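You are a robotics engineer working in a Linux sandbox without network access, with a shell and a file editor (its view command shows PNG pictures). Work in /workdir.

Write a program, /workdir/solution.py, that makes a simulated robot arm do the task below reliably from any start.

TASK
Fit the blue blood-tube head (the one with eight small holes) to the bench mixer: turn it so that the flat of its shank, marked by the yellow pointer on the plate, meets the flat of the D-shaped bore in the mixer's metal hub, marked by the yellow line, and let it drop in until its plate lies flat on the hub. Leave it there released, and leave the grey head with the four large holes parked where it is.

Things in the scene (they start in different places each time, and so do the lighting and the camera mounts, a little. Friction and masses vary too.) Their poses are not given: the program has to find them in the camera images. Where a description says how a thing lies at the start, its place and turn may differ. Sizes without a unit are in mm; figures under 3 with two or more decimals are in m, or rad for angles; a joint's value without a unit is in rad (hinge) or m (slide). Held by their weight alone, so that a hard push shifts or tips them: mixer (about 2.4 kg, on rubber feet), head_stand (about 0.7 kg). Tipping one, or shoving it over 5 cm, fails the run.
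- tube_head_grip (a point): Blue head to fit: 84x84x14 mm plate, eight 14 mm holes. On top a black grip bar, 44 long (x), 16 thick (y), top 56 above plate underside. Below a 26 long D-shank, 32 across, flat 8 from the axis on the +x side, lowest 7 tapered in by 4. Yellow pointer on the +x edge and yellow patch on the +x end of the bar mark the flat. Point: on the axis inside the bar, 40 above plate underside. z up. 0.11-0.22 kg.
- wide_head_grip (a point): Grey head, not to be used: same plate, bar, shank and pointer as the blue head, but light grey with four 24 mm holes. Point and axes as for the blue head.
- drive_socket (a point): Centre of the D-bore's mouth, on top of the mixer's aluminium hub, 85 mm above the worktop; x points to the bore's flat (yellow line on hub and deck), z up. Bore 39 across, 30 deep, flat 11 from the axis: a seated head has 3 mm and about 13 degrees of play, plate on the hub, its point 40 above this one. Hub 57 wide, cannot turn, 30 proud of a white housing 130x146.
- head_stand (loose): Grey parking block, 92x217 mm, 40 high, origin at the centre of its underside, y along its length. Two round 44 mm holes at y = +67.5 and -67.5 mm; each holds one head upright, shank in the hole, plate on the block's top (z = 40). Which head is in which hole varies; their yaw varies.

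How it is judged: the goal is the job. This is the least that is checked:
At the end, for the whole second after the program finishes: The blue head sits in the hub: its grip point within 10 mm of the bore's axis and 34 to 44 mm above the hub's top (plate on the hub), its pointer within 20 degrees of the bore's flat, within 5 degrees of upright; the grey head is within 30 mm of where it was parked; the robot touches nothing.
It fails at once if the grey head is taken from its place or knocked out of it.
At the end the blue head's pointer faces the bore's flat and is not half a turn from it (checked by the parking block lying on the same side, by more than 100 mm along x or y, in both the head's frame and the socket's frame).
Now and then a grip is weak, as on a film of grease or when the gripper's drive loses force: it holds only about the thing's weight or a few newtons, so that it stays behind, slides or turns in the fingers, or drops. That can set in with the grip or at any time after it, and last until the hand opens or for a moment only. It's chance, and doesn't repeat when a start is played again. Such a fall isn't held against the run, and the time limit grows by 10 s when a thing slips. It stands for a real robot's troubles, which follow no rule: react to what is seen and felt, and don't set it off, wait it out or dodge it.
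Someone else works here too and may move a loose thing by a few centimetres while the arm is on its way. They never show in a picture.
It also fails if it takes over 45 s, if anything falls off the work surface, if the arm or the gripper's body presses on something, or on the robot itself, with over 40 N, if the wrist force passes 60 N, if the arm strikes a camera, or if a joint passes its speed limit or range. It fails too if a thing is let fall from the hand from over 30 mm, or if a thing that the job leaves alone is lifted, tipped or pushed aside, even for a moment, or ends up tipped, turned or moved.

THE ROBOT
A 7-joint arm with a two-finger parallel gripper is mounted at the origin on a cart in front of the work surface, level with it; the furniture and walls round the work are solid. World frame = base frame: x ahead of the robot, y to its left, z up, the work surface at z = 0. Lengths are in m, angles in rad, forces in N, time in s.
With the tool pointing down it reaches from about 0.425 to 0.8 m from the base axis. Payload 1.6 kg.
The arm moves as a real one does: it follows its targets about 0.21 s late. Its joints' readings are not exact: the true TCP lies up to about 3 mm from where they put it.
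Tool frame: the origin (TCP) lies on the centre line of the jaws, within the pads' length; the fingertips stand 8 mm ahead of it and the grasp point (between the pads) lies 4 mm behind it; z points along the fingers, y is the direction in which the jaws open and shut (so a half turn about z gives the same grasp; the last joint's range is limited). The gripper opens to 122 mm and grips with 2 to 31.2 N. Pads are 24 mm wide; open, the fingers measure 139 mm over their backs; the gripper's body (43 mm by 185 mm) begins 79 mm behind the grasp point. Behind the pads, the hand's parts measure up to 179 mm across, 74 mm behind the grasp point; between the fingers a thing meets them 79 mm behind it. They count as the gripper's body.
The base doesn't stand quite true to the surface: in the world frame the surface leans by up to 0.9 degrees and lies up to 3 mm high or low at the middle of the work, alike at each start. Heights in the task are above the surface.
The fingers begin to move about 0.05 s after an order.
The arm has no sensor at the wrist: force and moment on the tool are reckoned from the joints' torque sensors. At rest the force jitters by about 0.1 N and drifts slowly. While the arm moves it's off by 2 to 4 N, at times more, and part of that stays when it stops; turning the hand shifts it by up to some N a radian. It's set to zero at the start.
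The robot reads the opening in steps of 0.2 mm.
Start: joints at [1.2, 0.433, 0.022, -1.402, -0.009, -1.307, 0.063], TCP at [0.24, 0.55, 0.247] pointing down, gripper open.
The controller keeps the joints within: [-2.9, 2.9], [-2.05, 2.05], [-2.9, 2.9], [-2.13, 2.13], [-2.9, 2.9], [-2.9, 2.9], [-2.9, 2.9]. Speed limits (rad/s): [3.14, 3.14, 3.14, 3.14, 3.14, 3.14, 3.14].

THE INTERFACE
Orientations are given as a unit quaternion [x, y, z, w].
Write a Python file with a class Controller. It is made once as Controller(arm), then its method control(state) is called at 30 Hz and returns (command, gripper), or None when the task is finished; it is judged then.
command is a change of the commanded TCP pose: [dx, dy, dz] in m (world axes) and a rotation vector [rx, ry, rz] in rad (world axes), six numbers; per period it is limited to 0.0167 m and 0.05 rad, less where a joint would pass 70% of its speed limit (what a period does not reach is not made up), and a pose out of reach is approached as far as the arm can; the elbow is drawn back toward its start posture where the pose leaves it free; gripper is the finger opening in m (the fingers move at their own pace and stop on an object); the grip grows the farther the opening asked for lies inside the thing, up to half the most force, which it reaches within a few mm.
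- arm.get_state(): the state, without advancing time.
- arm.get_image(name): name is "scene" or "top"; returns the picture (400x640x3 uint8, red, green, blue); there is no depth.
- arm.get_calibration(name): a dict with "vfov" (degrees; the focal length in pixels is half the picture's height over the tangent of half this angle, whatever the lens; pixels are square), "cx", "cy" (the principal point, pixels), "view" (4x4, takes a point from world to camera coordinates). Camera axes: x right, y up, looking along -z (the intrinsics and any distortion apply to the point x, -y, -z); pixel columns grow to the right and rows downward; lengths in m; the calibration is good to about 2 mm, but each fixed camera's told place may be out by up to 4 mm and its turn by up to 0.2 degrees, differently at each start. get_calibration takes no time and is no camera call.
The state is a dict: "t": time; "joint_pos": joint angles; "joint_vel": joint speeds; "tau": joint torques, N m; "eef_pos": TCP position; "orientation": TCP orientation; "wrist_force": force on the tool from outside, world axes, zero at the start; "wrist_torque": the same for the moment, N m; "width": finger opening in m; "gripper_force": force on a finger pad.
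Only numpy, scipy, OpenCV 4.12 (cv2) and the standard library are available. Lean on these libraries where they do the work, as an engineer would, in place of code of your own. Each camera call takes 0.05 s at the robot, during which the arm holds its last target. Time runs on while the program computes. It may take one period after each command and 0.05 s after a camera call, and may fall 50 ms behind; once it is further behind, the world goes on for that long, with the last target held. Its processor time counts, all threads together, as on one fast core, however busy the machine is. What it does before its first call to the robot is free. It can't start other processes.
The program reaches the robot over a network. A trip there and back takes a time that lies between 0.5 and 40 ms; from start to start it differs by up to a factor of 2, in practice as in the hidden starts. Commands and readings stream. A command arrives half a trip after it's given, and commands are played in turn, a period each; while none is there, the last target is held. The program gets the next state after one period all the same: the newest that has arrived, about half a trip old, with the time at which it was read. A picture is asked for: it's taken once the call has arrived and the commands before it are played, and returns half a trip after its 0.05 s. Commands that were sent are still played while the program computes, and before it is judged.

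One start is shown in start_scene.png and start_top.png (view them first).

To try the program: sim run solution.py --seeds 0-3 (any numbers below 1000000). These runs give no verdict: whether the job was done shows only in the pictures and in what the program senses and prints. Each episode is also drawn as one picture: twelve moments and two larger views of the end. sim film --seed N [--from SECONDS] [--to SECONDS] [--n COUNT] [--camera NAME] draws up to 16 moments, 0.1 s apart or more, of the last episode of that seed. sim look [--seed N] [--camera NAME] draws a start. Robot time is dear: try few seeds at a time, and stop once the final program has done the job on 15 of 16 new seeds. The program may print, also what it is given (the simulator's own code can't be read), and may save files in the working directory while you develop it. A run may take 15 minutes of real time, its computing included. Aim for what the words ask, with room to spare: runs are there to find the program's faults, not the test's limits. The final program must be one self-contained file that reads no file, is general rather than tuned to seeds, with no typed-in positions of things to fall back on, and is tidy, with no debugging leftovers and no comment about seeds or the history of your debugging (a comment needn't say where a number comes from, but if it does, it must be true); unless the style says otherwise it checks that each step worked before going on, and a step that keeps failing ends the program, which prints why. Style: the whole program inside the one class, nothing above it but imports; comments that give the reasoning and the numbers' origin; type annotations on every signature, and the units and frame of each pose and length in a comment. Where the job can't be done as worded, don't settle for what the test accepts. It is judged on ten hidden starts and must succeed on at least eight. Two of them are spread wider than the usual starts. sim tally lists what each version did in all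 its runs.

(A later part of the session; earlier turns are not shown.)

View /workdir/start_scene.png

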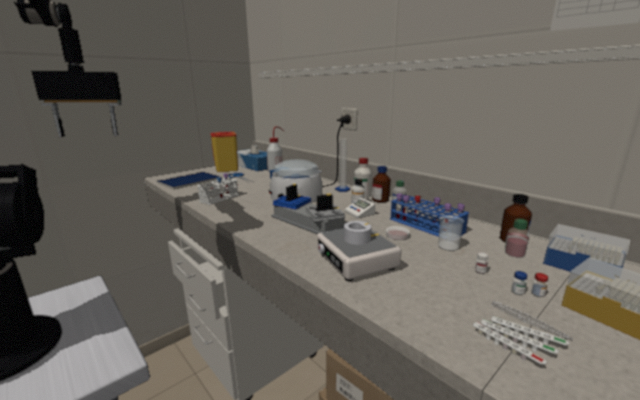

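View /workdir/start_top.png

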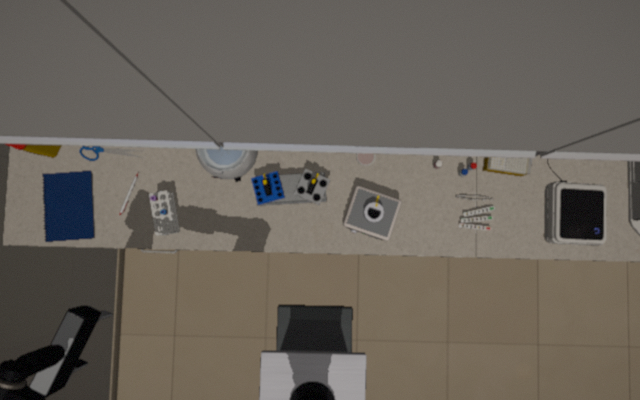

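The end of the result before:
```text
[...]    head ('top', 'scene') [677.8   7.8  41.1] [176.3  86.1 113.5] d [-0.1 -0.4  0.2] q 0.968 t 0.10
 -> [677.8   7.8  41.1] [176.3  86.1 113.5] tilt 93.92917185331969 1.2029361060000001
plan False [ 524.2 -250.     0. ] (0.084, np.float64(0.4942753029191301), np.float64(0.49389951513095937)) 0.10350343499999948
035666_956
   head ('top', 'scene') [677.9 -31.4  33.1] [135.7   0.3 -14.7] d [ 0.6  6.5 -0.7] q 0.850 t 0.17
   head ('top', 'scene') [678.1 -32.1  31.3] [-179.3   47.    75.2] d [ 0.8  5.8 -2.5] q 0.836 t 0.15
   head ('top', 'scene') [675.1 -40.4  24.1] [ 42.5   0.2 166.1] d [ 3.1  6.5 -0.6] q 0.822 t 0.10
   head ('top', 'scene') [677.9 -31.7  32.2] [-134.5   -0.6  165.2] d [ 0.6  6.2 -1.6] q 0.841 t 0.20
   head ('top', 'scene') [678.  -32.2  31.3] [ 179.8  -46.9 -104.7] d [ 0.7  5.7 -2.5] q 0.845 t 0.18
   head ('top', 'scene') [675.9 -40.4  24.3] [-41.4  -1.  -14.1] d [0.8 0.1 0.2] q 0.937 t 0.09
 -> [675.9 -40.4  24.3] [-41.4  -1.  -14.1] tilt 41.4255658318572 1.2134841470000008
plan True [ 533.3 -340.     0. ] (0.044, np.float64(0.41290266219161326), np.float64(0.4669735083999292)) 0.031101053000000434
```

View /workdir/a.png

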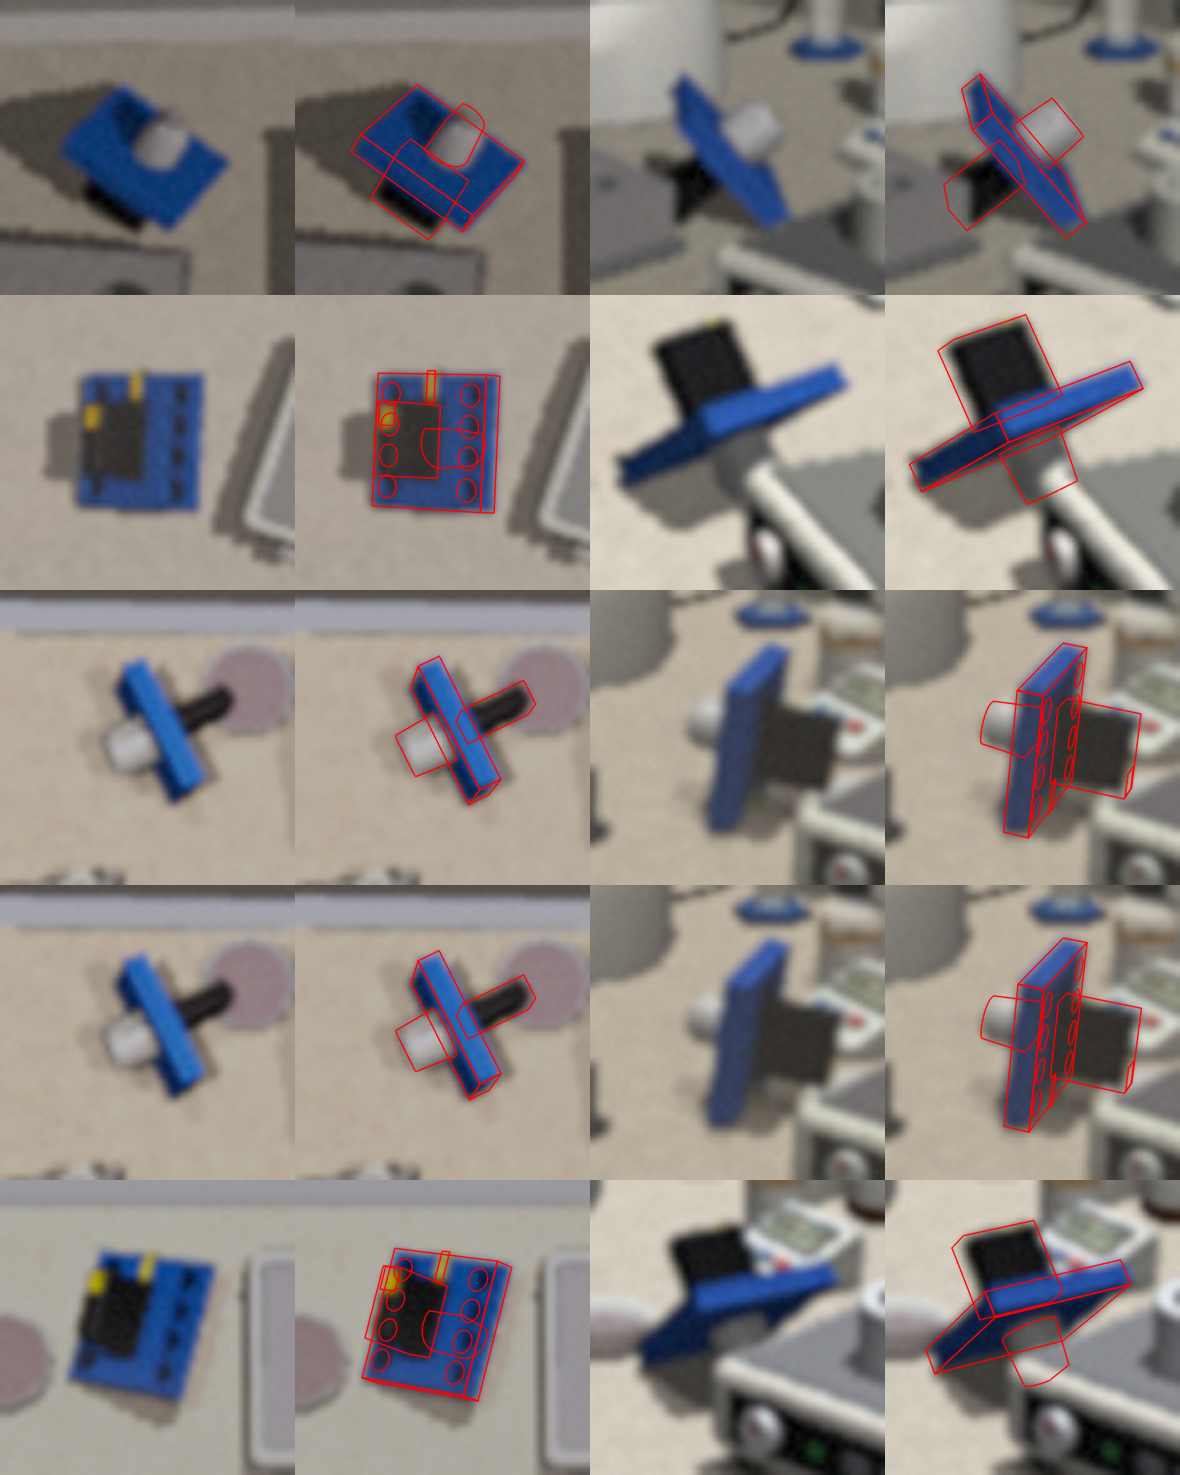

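```bash
cd /workdir; cat solution.py devtail.py droptail.py > drop.py; sim run drop.py --seeds 20,22,23,25 | grep -v look
```

```text
seed 20: ran (32.2 s, 0.64 s of it while the program computed)
  peaks (forces smoothed over 0.04 s; joint_speed as a share of its limit): {'wrist_N': 18.88, 'joint_speed': 0.67}; upsets: ['mixer was moved 26 mm at 2.3 s']
  printed:
    id 212746_489
    head [574.5  66.1  40. ] [  0.   0. -22.] hub [ 634.  -157.5   85. ] [0.  0.  0.9]
     6.6 close True [0. 0. 0.] Fmax [0.6 0.5 2.1] 15.6
    DROP 8.825 0.4895974283022272 [ 0.6 -0.   0.2]
    At 10.8 s: the head was lost on the way.
     rel [ 41.5 186.7 -44.6] [-127.9    1.    25.1]
    At 12.8 s: the head's grip bar is out of the hand's reach.
     19.8 close True [0. 0. 0.] Fmax [1.2 1.5 1.4] 15.6
     28.3 lower gap -2.2 Fmax [1.2 1.9 7.1] Fend [0.6 1.4 6.9]
    Giving up at 30.9 s: the arm ran into something
seed 22: stopped at 45.00 s: out of time (45.0 s, 1.62 s of it while the program computed)
  peaks (forces smoothed over 0.04 s; joint_speed as a share of its limit): {'wrist_N': 4.7, 'joint_speed': 0.33}
  printed:
    id 046813_372
    head [524.2 190.2  40. ] [  0.    0.  -24.4] hub [ 677.2 -161.2   85. ] [0. 0. 7.]
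     6.3 close True [0. 0. 0.] Fmax [0.3 0.5 1.7] 15.6
    DROP 8.4917 0.2604527712099524 [0.6 0.1 0.2]
    At 10.4 s: the head was lost on the way.
     rel [ 15.5 166.4 -44.6] [165.9  86.   99.9]
    At 12.4 s: the head's grip bar is out of the hand's reach.
     19.2 close True [0. 0. 0.] Fmax [1.1 1.4 1.3] 15.5
     26.4 lower gap -0.9 Fmax [2.  1.9 7.6] Fend [ 1.2 -0.7  4.8]
     rel [-164.9  -70.3  -61. ] [ -2.5  36.3 -38.8]
     36.4 close True [0. 0. 0.] Fmax [0.4 0.4 2.9] 15.4
     42.3 lower gap 0.8 Fmax [1.6 1.8 6.9] Fend [ 0.5 -0.5  4.8]
seed 23: ran (13.83 s, 0.49 s of it while the program computed)
  peaks (forces smoothed over 0.04 s; joint_speed as a share of its limit): {'wrist_N': 3.0, 'joint_speed': 0.2}
  printed:
    id 546807_967
    head [571.5 329.3  40. ] [  0.    0.  -14.7] hub [ 655.7 -247.2   85. ] [  0.    0.  -17.8]
     6.2 close True [0. 0. 0.] Fmax [0.5 1.6 3.3] 15.6
    DROP 8.55 0.20950936457846744 [0.6 0.2 0.2]
    At 10.5 s: the head was lost on the way.
    Giving up at 12.3 s: the blue head's pose cannot be made out
seed 25: ran (29.36 s, 1.01 s of it while the program computed)
  peaks (forces smoothed over 0.04 s; joint_speed as a share of its limit): {'wrist_N': 6.49, 'joint_speed': 0.32}
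  printed:
    id 274845_790
    head [590.6  85.9  40. ] [ 0.   0.  38.4] hub [ 607.5 -214.6   85. ] [ 0.  0. -6.]
     6.5 close True [0. 0. 0.] Fmax [0.8 0.5 2.5] 15.5
    DROP 8.7917 0.4769702381316137 [ 0.6 -0.1  0.2]
    At 10.8 s: the head was lost on the way.
     rel [ -6.1 195.3 -61.3] [-0.2 33.8 15.6]
     18.7 close True [0. 0. 0.] Fmax [0.7 0.8 0.4] 15.5
     24.8 lower gap 1.4 Fmax [ 3.1  1.6 10. ] Fend [-1.   1.   8.6]
     rel [ 0.8 -0.6  1.6] [0.  0.  0.8]
    The blue head is seated, at 27.7 s.
seed 20 drawn, picture: /workdir/pics/film_26_20.png
seed 22 drawn, picture: /workdir/pics/film_26_22.png
seed 23 drawn, picture: /workdir/pics/film_26_23.png
seed 25 drawn, picture: /workdir/pics/film_26_25.png
4 run
```

View /workdir/pics/film_26_20.png

View /workdir/pics/film_26_23.png

```bash
cd /workdir; python3 - <<'E'
import pickle,numpy as np,glob
from scipy.spatial.transform import Rotation as R
np.set_printoptions(suppress=True,linewidth=200,precision=2)
cal,pics,log=pickle.load(open(glob.glob('log/r212746_489*')[0],'rb'))
for st,T,w in log[::8]:
  if st['t']>12.5: print('%.2f'%st['t'],T[:3,3],T[:3,2],np.round((st['eef_pos']-T[:3,3])*1e3),'%.2f'%(R.from_quat(st['orientation'])*R.from_matrix(T[:3,:3]).inv()).magnitude(),st['joint_pos'],st['wrist_force'])
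E
```

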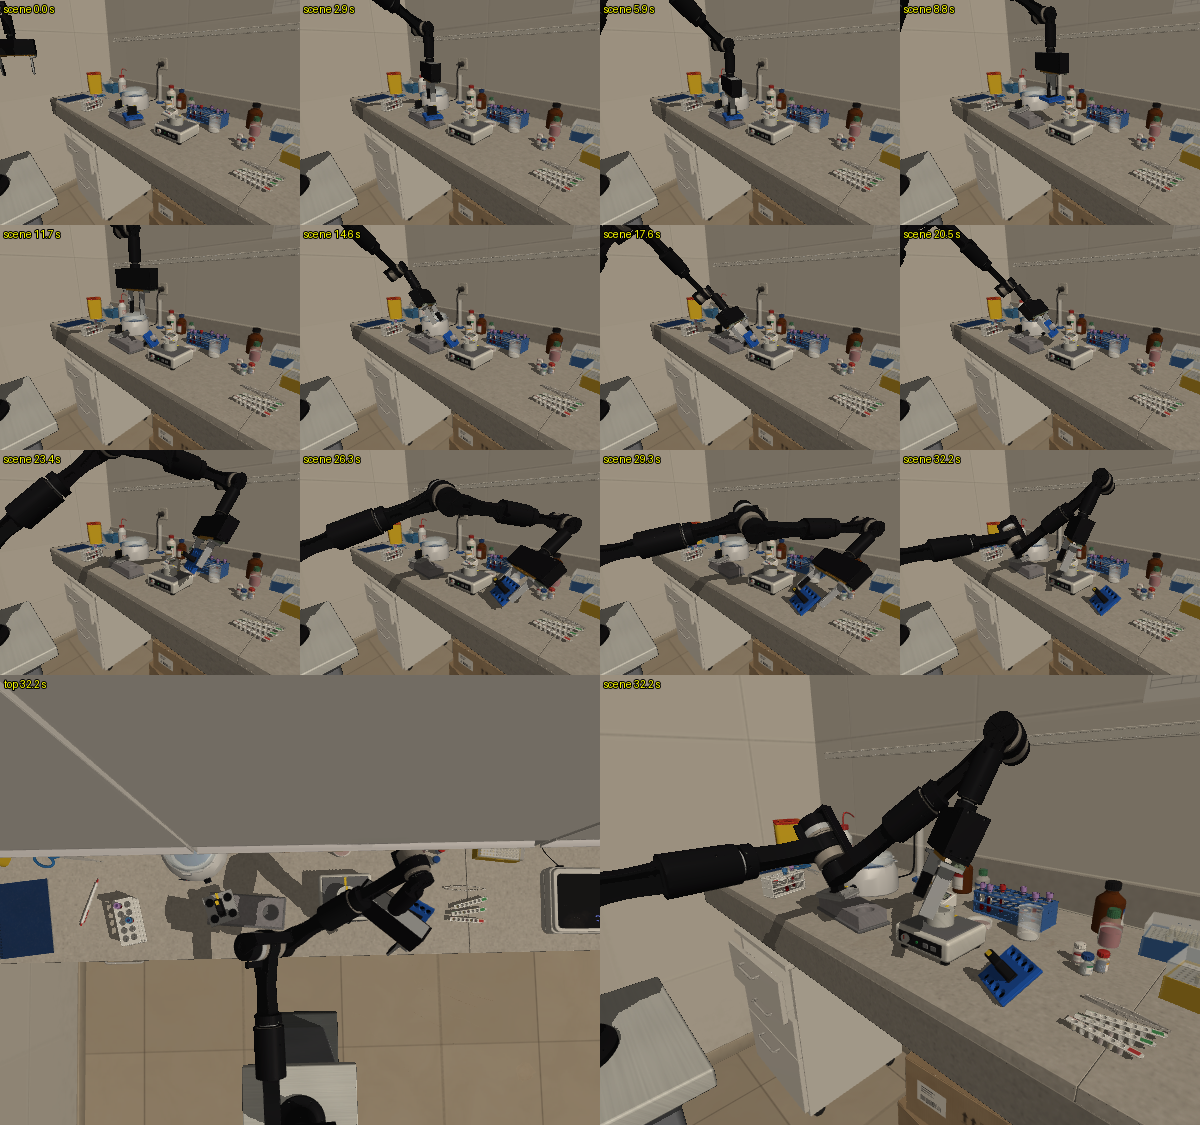

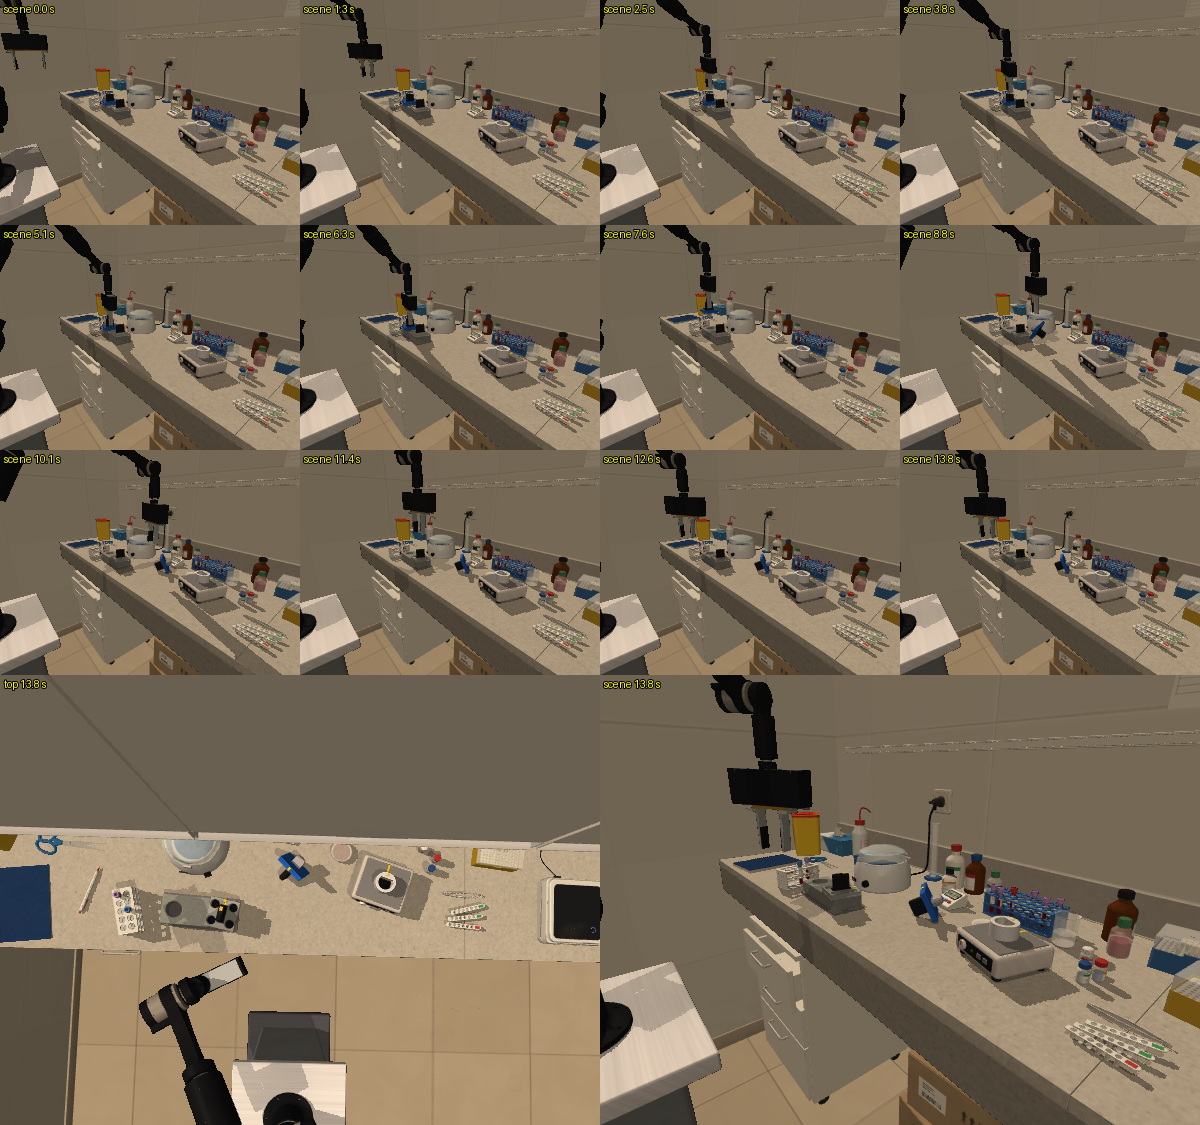

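```text
12.65 [0.43 0.09 0.19] [ 0. -0. -1.] [ 0. -0.  0.] 0.00 [ 0.23  0.17  0.06 -1.92 -0.01 -1.06  0.09] [ 2.23 -0.58  0.25]
13.30 [0.44 0.09 0.19] [ 0.02 -0.04 -1.  ] [-13.   1.   3.] 0.08 [ 0.25  0.17  0.04 -1.92 -0.02 -1.05  0.1 ] [1.88 0.01 0.43]
13.57 [0.48 0.09 0.18] [ 0.07 -0.14 -0.99] [-31.   1.   5.] 0.19 [ 0.29  0.2   0.02 -1.9  -0.08 -1.04  0.26] [0.76 0.74 1.35]
13.83 [0.52 0.08 0.17] [ 0.13 -0.27 -0.95] [-41.  -1.   7.] 0.25 [ 0.37  0.28 -0.04 -1.85 -0.2  -1.01  0.58] [ 2.93 -0.09  1.01]
14.10 [0.57 0.08 0.16] [ 0.19 -0.41 -0.89] [-42.   0.   7.] 0.27 [ 0.48  0.38 -0.12 -1.79 -0.34 -0.98  0.96] [ 4.47 -0.4  -0.44]
14.37 [0.62 0.07 0.15] [ 0.24 -0.52 -0.82] [-38.   0.   6.] 0.24 [ 0.58  0.51 -0.23 -1.71 -0.46 -0.96  1.34] [ 3.14 -0.89  2.74]
14.63 [0.65 0.07 0.14] [ 0.27 -0.59 -0.76] [-27.  -0.   2.] 0.16 [ 0.65  0.63 -0.33 -1.63 -0.53 -0.94  1.64] [ 2.62 -3.22  1.92]
14.90 [0.65 0.07 0.14] [ 0.28 -0.61 -0.74] [-9. -1. -3.] 0.05 [ 0.69  0.71 -0.38 -1.58 -0.57 -0.93  1.83] [ 1.65 -2.33  2.25]
15.17 [0.65 0.07 0.14] [ 0.28 -0.61 -0.74] [-1. -2. -2.] 0.01 [ 0.7   0.73 -0.4  -1.57 -0.58 -0.94  1.87] [ 3.27 -3.55  2.54]
15.43 [0.65 0.07 0.13] [ 0.28 -0.61 -0.74] [-0. -1.  3.] 0.00 [ 0.7   0.74 -0.4  -1.56 -0.59 -0.94  1.88] [ 3.12 -3.46  2.12]
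15.70 [0.65 0.07 0.12] [ 0.28 -0.61 -0.74] [ 2.  1. 16.] 0.01 [ 0.7   0.74 -0.39 -1.56 -0.6  -0.94  1.89] [ 3.25 -3.17  4.  ]
15.97 [0.65 0.07 0.09] [ 0.28 -0.61 -0.74] [ 0.  2. 18.] 0.00 [ 0.7   0.77 -0.39 -1.58 -0.61 -0.91  1.92] [ 4.13 -3.69  4.73]
16.23 [0.65 0.07 0.08] [ 0.28 -0.61 -0.74] [-0.  0. 12.] 0.00 [ 0.69  0.79 -0.39 -1.6  -0.62 -0.88  1.95] [ 4.43 -2.72  2.48]
16.50 [0.65 0.07 0.08] [ 0.28 -0.61 -0.74] [-0. -0.  2.] 0.00 [ 0.69  0.81 -0.38 -1.6  -0.62 -0.86  1.97] [ 3.43 -3.54  3.1 ]
16.77 [0.65 0.07 0.08] [ 0.28 -0.61 -0.74] [-0.  0. -0.] 0.00 [ 0.69  0.81 -0.38 -1.6  -0.63 -0.86  1.97] [ 3.55 -3.47  3.24]
17.17 [0.66 0.06 0.07] [ 0.28 -0.61 -0.74] [-3.  5.  5.] 0.00 [ 0.69  0.81 -0.38 -1.61 -0.63 -0.85  1.97] [ 3.41 -3.28  3.05]
17.43 [0.66 0.05 0.05] [ 0.28 -0.61 -0.74] [-5. 12. 12.] 0.00 [ 0.68  0.83 -0.38 -1.61 -0.64 -0.83  1.98] [ 2.3  -2.83  2.56]
17.70 [0.67 0.04 0.04] [ 0.28 -0.61 -0.74] [-5. 12. 10.] 0.01 [ 0.65  0.85 -0.38 -1.61 -0.65 -0.8   1.99] [ 3.47 -1.83  2.82]
17.97 [0.67 0.03 0.04] [ 0.28 -0.61 -0.74] [-2.  1.  2.] 0.00 [ 0.63  0.87 -0.38 -1.62 -0.66 -0.77  1.99] [ 3.5  -2.85  2.8 ]
18.23 [0.67 0.03 0.04] [ 0.28 -0.61 -0.74] [-0.  1. -0.] 0.00 [ 0.63  0.88 -0.38 -1.62 -0.66 -0.76  2.  ] [ 3.07 -2.7   2.67]
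18.63 [0.67 0.03 0.04] [ 0.28 -0.61 -0.74] [-0.  0. -0.] 0.00 [ 0.63  0.88 -0.38 -1.62 -0.67 -0.76  2.  ] [ 3.3  -2.74  2.84]
18.90 [0.67 0.03 0.04] [ 0.28 -0.61 -0.74] [-0. -0. -0.] 0.00 [ 0.63  0.88 -0.38 -1.62 -0.67 -0.76  2.  ] [ 3.64 -2.37  2.69]
19.17 [0.67 0.03 0.04] [ 0.28 -0.61 -0.74] [-0. -1. -0.] 0.00 [ 0.63  0.88 -0.38 -1.62 -0.67 -0.76  2.  ] [ 3.98 -2.01  2.51]
19.43 [0.67 0.03 0.04] [ 0.28 -0.61 -0.74] [-0. -1. -0.] 0.00 [ 0.63  0.88 -0.38 -1.62 -0.67 -0.76  2.  ] [ 4.13 -1.68  2.26]
19.70 [0.67 0.03 0.04] [ 0.28 -0.61 -0.74] [-0. -1. -0.] 0.00 [ 0.63  0.88 -0.38 -1.62 -0.67 -0.76  2.  ] [ 4.34 -1.78  3.4 ]
19.97 [0.67 0.03 0.05] [ 0.28 -0.61 -0.74] [ -0.  -1. -10.] 0.00 [ 0.63  0.88 -0.38 -1.62 -0.67 -0.76  2.  ] [ 4.65 -2.07  4.53]
20.23 [0.67 0.03 0.09] [ 0.28 -0.61 -0.74] [ -5.   0. -39.] 0.01 [ 0.63  0.85 -0.37 -1.62 -0.66 -0.79  1.98] [ 2.94 -2.22 -0.58]
20.50 [0.67 0.03 0.13] [ 0.28 -0.61 -0.74] [ -1.  -0. -32.] 0.00 [ 0.62  0.79 -0.37 -1.59 -0.65 -0.85  1.92] [ 3.88 -3.77  0.78]
20.77 [0.67 0.03 0.13] [ 0.28 -0.61 -0.74] [-0. -1. -7.] 0.00 [ 0.61  0.74 -0.36 -1.57 -0.64 -0.9   1.88] [ 3.65 -4.14 -0.47]
21.03 [0.67 0.03 0.13] [ 0.28 -0.61 -0.74] [-1.  0. -2.] 0.00 [ 0.61  0.73 -0.35 -1.57 -0.64 -0.91  1.87] [ 3.37 -3.52 -0.62]
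21.43 [0.67 0.03 0.14] [ 0.28 -0.61 -0.74] [-1.  0. -8.] 0.00 [ 0.61  0.73 -0.35 -1.57 -0.64 -0.92  1.87] [ 3.13 -3.24 -0.82]
21.70 [0.67 0.02 0.14] [ 0.26 -0.58 -0.77] [ 2. 10. -1.] 0.04 [ 0.61  0.72 -0.35 -1.56 -0.64 -0.93  1.86] [ 2.7  -2.92 -0.57]
21.97 [ 0.66 -0.01  0.14] [ 0.18 -0.51 -0.84] [ 6. 32. -1.] 0.11 [ 0.55  0.69 -0.3  -1.56 -0.6  -0.94  1.75] [ 3.33 -2.73  0.05]
22.23 [ 0.65 -0.06  0.14] [ 0.06 -0.39 -0.92] [10. 44. -1.] 0.18 [ 0.4   0.64 -0.22 -1.54 -0.5  -0.98  1.52] [ 4.19 -1.5  -0.02]
22.50 [ 0.63 -0.11  0.14] [-0.1  -0.22 -0.97] [13. 50. -1.] 0.22 [ 0.19  0.62 -0.11 -1.48 -0.36 -1.08  1.21] [ 4.85 -2.36 -0.39]
22.77 [ 0.61 -0.18  0.14] [-0.27 -0.04 -0.96] [15. 53.  7.] 0.24 [-0.04  0.64 -0.   -1.35 -0.22 -1.27  0.88] [ 5.1  -4.08 -0.39]
23.03 [ 0.6  -0.23  0.14] [-0.42  0.12 -0.9 ] [15. 50.  7.] 0.23 [-0.24  0.74  0.08 -1.17 -0.14 -1.52  0.6 ] [ 6.14 -2.29 -2.79]
23.30 [ 0.58 -0.28  0.14] [-0.53  0.25 -0.81] [12. 36.  7.] 0.20 [-0.4   0.87  0.15 -0.95 -0.11 -1.79  0.39] [ 5.08 -3.18 -3.25]
23.57 [ 0.57 -0.31  0.14] [-0.6   0.33 -0.73] [ 9. 24.  7.] 0.14 [-0.49  1.02  0.21 -0.72 -0.12 -2.05  0.25] [ 5.72 -2.56 -2.67]
23.83 [ 0.57 -0.32  0.14] [-0.61  0.36 -0.7 ] [3. 5. 6.] 0.06 [-0.53  1.13  0.26 -0.52 -0.15 -2.24  0.17] [ 5.68 -2.65 -4.41]
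24.10 [ 0.57 -0.32  0.14] [-0.61  0.36 -0.7 ] [-0. -1.  5.] 0.02 [-0.54  1.17  0.27 -0.45 -0.16 -2.3   0.14] [ 4.73 -3.01 -3.78]
24.58 [ 0.57 -0.32  0.14] [-0.62  0.36 -0.7 ] [-1. -1.  1.] 0.00 [-0.54  1.19  0.27 -0.44 -0.15 -2.31  0.14] [ 5.15 -3.21 -3.42]
24.85 [ 0.57 -0.32  0.13] [-0.62  0.36 -0.7 ] [ 2. -0. 12.] 0.01 [-0.54  1.19  0.27 -0.44 -0.15 -2.3   0.14] [ 4.64 -2.71 -2.96]
25.12 [ 0.57 -0.33  0.1 ] [-0.62  0.36 -0.69] [ 2.  2. 18.] 0.01 [-0.54  1.2   0.26 -0.47 -0.15 -2.28  0.13] [ 4.59 -3.37 -3.82]
25.38 [ 0.57 -0.33  0.08] [-0.63  0.36 -0.69] [ 3.  3. 17.] 0.01 [-0.54  1.22  0.26 -0.5  -0.15 -2.24  0.13] [ 5.74 -2.97 -2.97]
25.65 [ 0.56 -0.33  0.07] [-0.63  0.36 -0.68] [0. 0. 9.] 0.00 [-0.55  1.23  0.25 -0.52 -0.15 -2.22  0.12] [ 5.12 -3.24 -3.36]
25.92 [ 0.56 -0.33  0.07] [-0.63  0.36 -0.68] [-0. -0.  1.] 0.00 [-0.55  1.24  0.25 -0.53 -0.14 -2.2   0.12] [ 5.65 -3.61 -2.71]
26.18 [ 0.56 -0.33  0.06] [-0.63  0.36 -0.68] [-1. -1.  5.] 0.00 [-0.55  1.24  0.24 -0.53 -0.14 -2.2   0.12] [ 5.47 -4.05 -2.24]
26.45 [ 0.56 -0.33  0.06] [-0.63  0.36 -0.68] [-1. -1.  6.] 0.00 [-0.55  1.25  0.24 -0.53 -0.14 -2.19  0.12] [ 5.91 -3.34 -2.17]
26.72 [ 0.56 -0.33  0.05] [-0.63  0.36 -0.68] [-1. -1.  6.] 0.00 [-0.55  1.25  0.24 -0.53 -0.14 -2.18  0.12] [ 5.96 -2.97 -1.31]
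26.98 [ 0.56 -0.33  0.04] [-0.63  0.36 -0.68] [-1. -1.  6.] 0.00 [-0.55  1.26  0.24 -0.54 -0.14 -2.17  0.12] [ 5.12 -3.32 -1.64]
27.25 [ 0.56 -0.33  0.04] [-0.63  0.36 -0.68] [-0.  0.  3.] 0.00 [-0.54  1.27  0.23 -0.54 -0.14 -2.16  0.12] [ 4.86 -2.61 -2.5 ]
27.52 [ 0.56 -0.33  0.03] [-0.63  0.36 -0.68] [-0.  0.  2.] 0.00 [-0.54  1.27  0.23 -0.54 -0.14 -2.15  0.12] [ 5.11 -2.69 -2.43]
27.78 [ 0.56 -0.33  0.03] [-0.63  0.36 -0.68] [-1.  0.  3.] 0.01 [-0.54  1.28  0.23 -0.54 -0.14 -2.15  0.11] [ 5.52 -1.72 -0.38]
28.05 [ 0.56 -0.33  0.03] [-0.63  0.36 -0.68] [-1.  0. -1.] 0.01 [-0.54  1.28  0.23 -0.54 -0.14 -2.15  0.11] [ 5.15 -1.3   3.59]
28.32 [ 0.56 -0.33  0.03] [-0.63  0.36 -0.68] [-1.  0. -1.] 0.01 [-0.54  1.28  0.23 -0.54 -0.14 -2.15  0.11] [ 5.91 -1.73  3.4 ]
28.58 [ 0.56 -0.33  0.03] [-0.63  0.36 -0.68] [-0.  0. -2.] 0.00 [-0.54  1.28  0.23 -0.54 -0.14 -2.15  0.12] [ 6.18 -1.03 -2.04]
28.85 [ 0.57 -0.33  0.04] [-0.63  0.36 -0.68] [-6.  3. -7.] 0.00 [-0.54  1.28  0.23 -0.54 -0.14 -2.15  0.12] [ 5.83 -0.8  -2.88]
29.12 [ 0.59 -0.34  0.06] [-0.63  0.36 -0.68] [-17.   8. -17.] 0.00 [-0.53  1.32  0.24 -0.42 -0.16 -2.23  0.11] [ 4.81 -0.29 -2.58]
29.38 [ 0.6  -0.35  0.07] [-0.63  0.36 -0.68] [-10.  11. -18.] 0.03 [-0.53  1.4   0.5  -0.2  -0.43 -2.39  0.1 ] [ 3.46 -3.03 -2.04]
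29.65 [ 0.6  -0.35  0.11] [-0.63  0.36 -0.68] [ -8.  13. -49.] 0.03 [-0.56  1.4   0.84 -0.17 -0.74 -2.45  0.11] [ 4.62 -2.6  -2.96]
29.92 [ 0.6  -0.35  0.16] [-0.63  0.36 -0.68] [-11.  10. -73.] 0.03 [-0.62  1.39  1.3  -0.21 -1.16 -2.54  0.15] [ 4.43 -2.22 -2.61]
30.18 [ 0.6  -0.35  0.17] [-0.63  0.36 -0.69] [-14.   5. -54.] 0.03 [-0.66  1.37  1.57 -0.22 -1.41 -2.6   0.16] [ 4.36 -3.97 -2.64]
30.45 [ 0.58 -0.31  0.17] [-0.56  0.33 -0.76] [  2. -34. -47.] 0.13 [-0.58  1.36  1.43 -0.06 -1.42 -2.61  0.  ] [ 4.88 -4.95 -5.23]
30.72 [ 0.54 -0.23  0.18] [-0.43  0.25 -0.87] [ 26. -69. -45.] 0.23 [-0.32  1.42  1.16  0.45 -1.54 -2.59 -0.46] [ 4.83 -2.81 -2.12]
```

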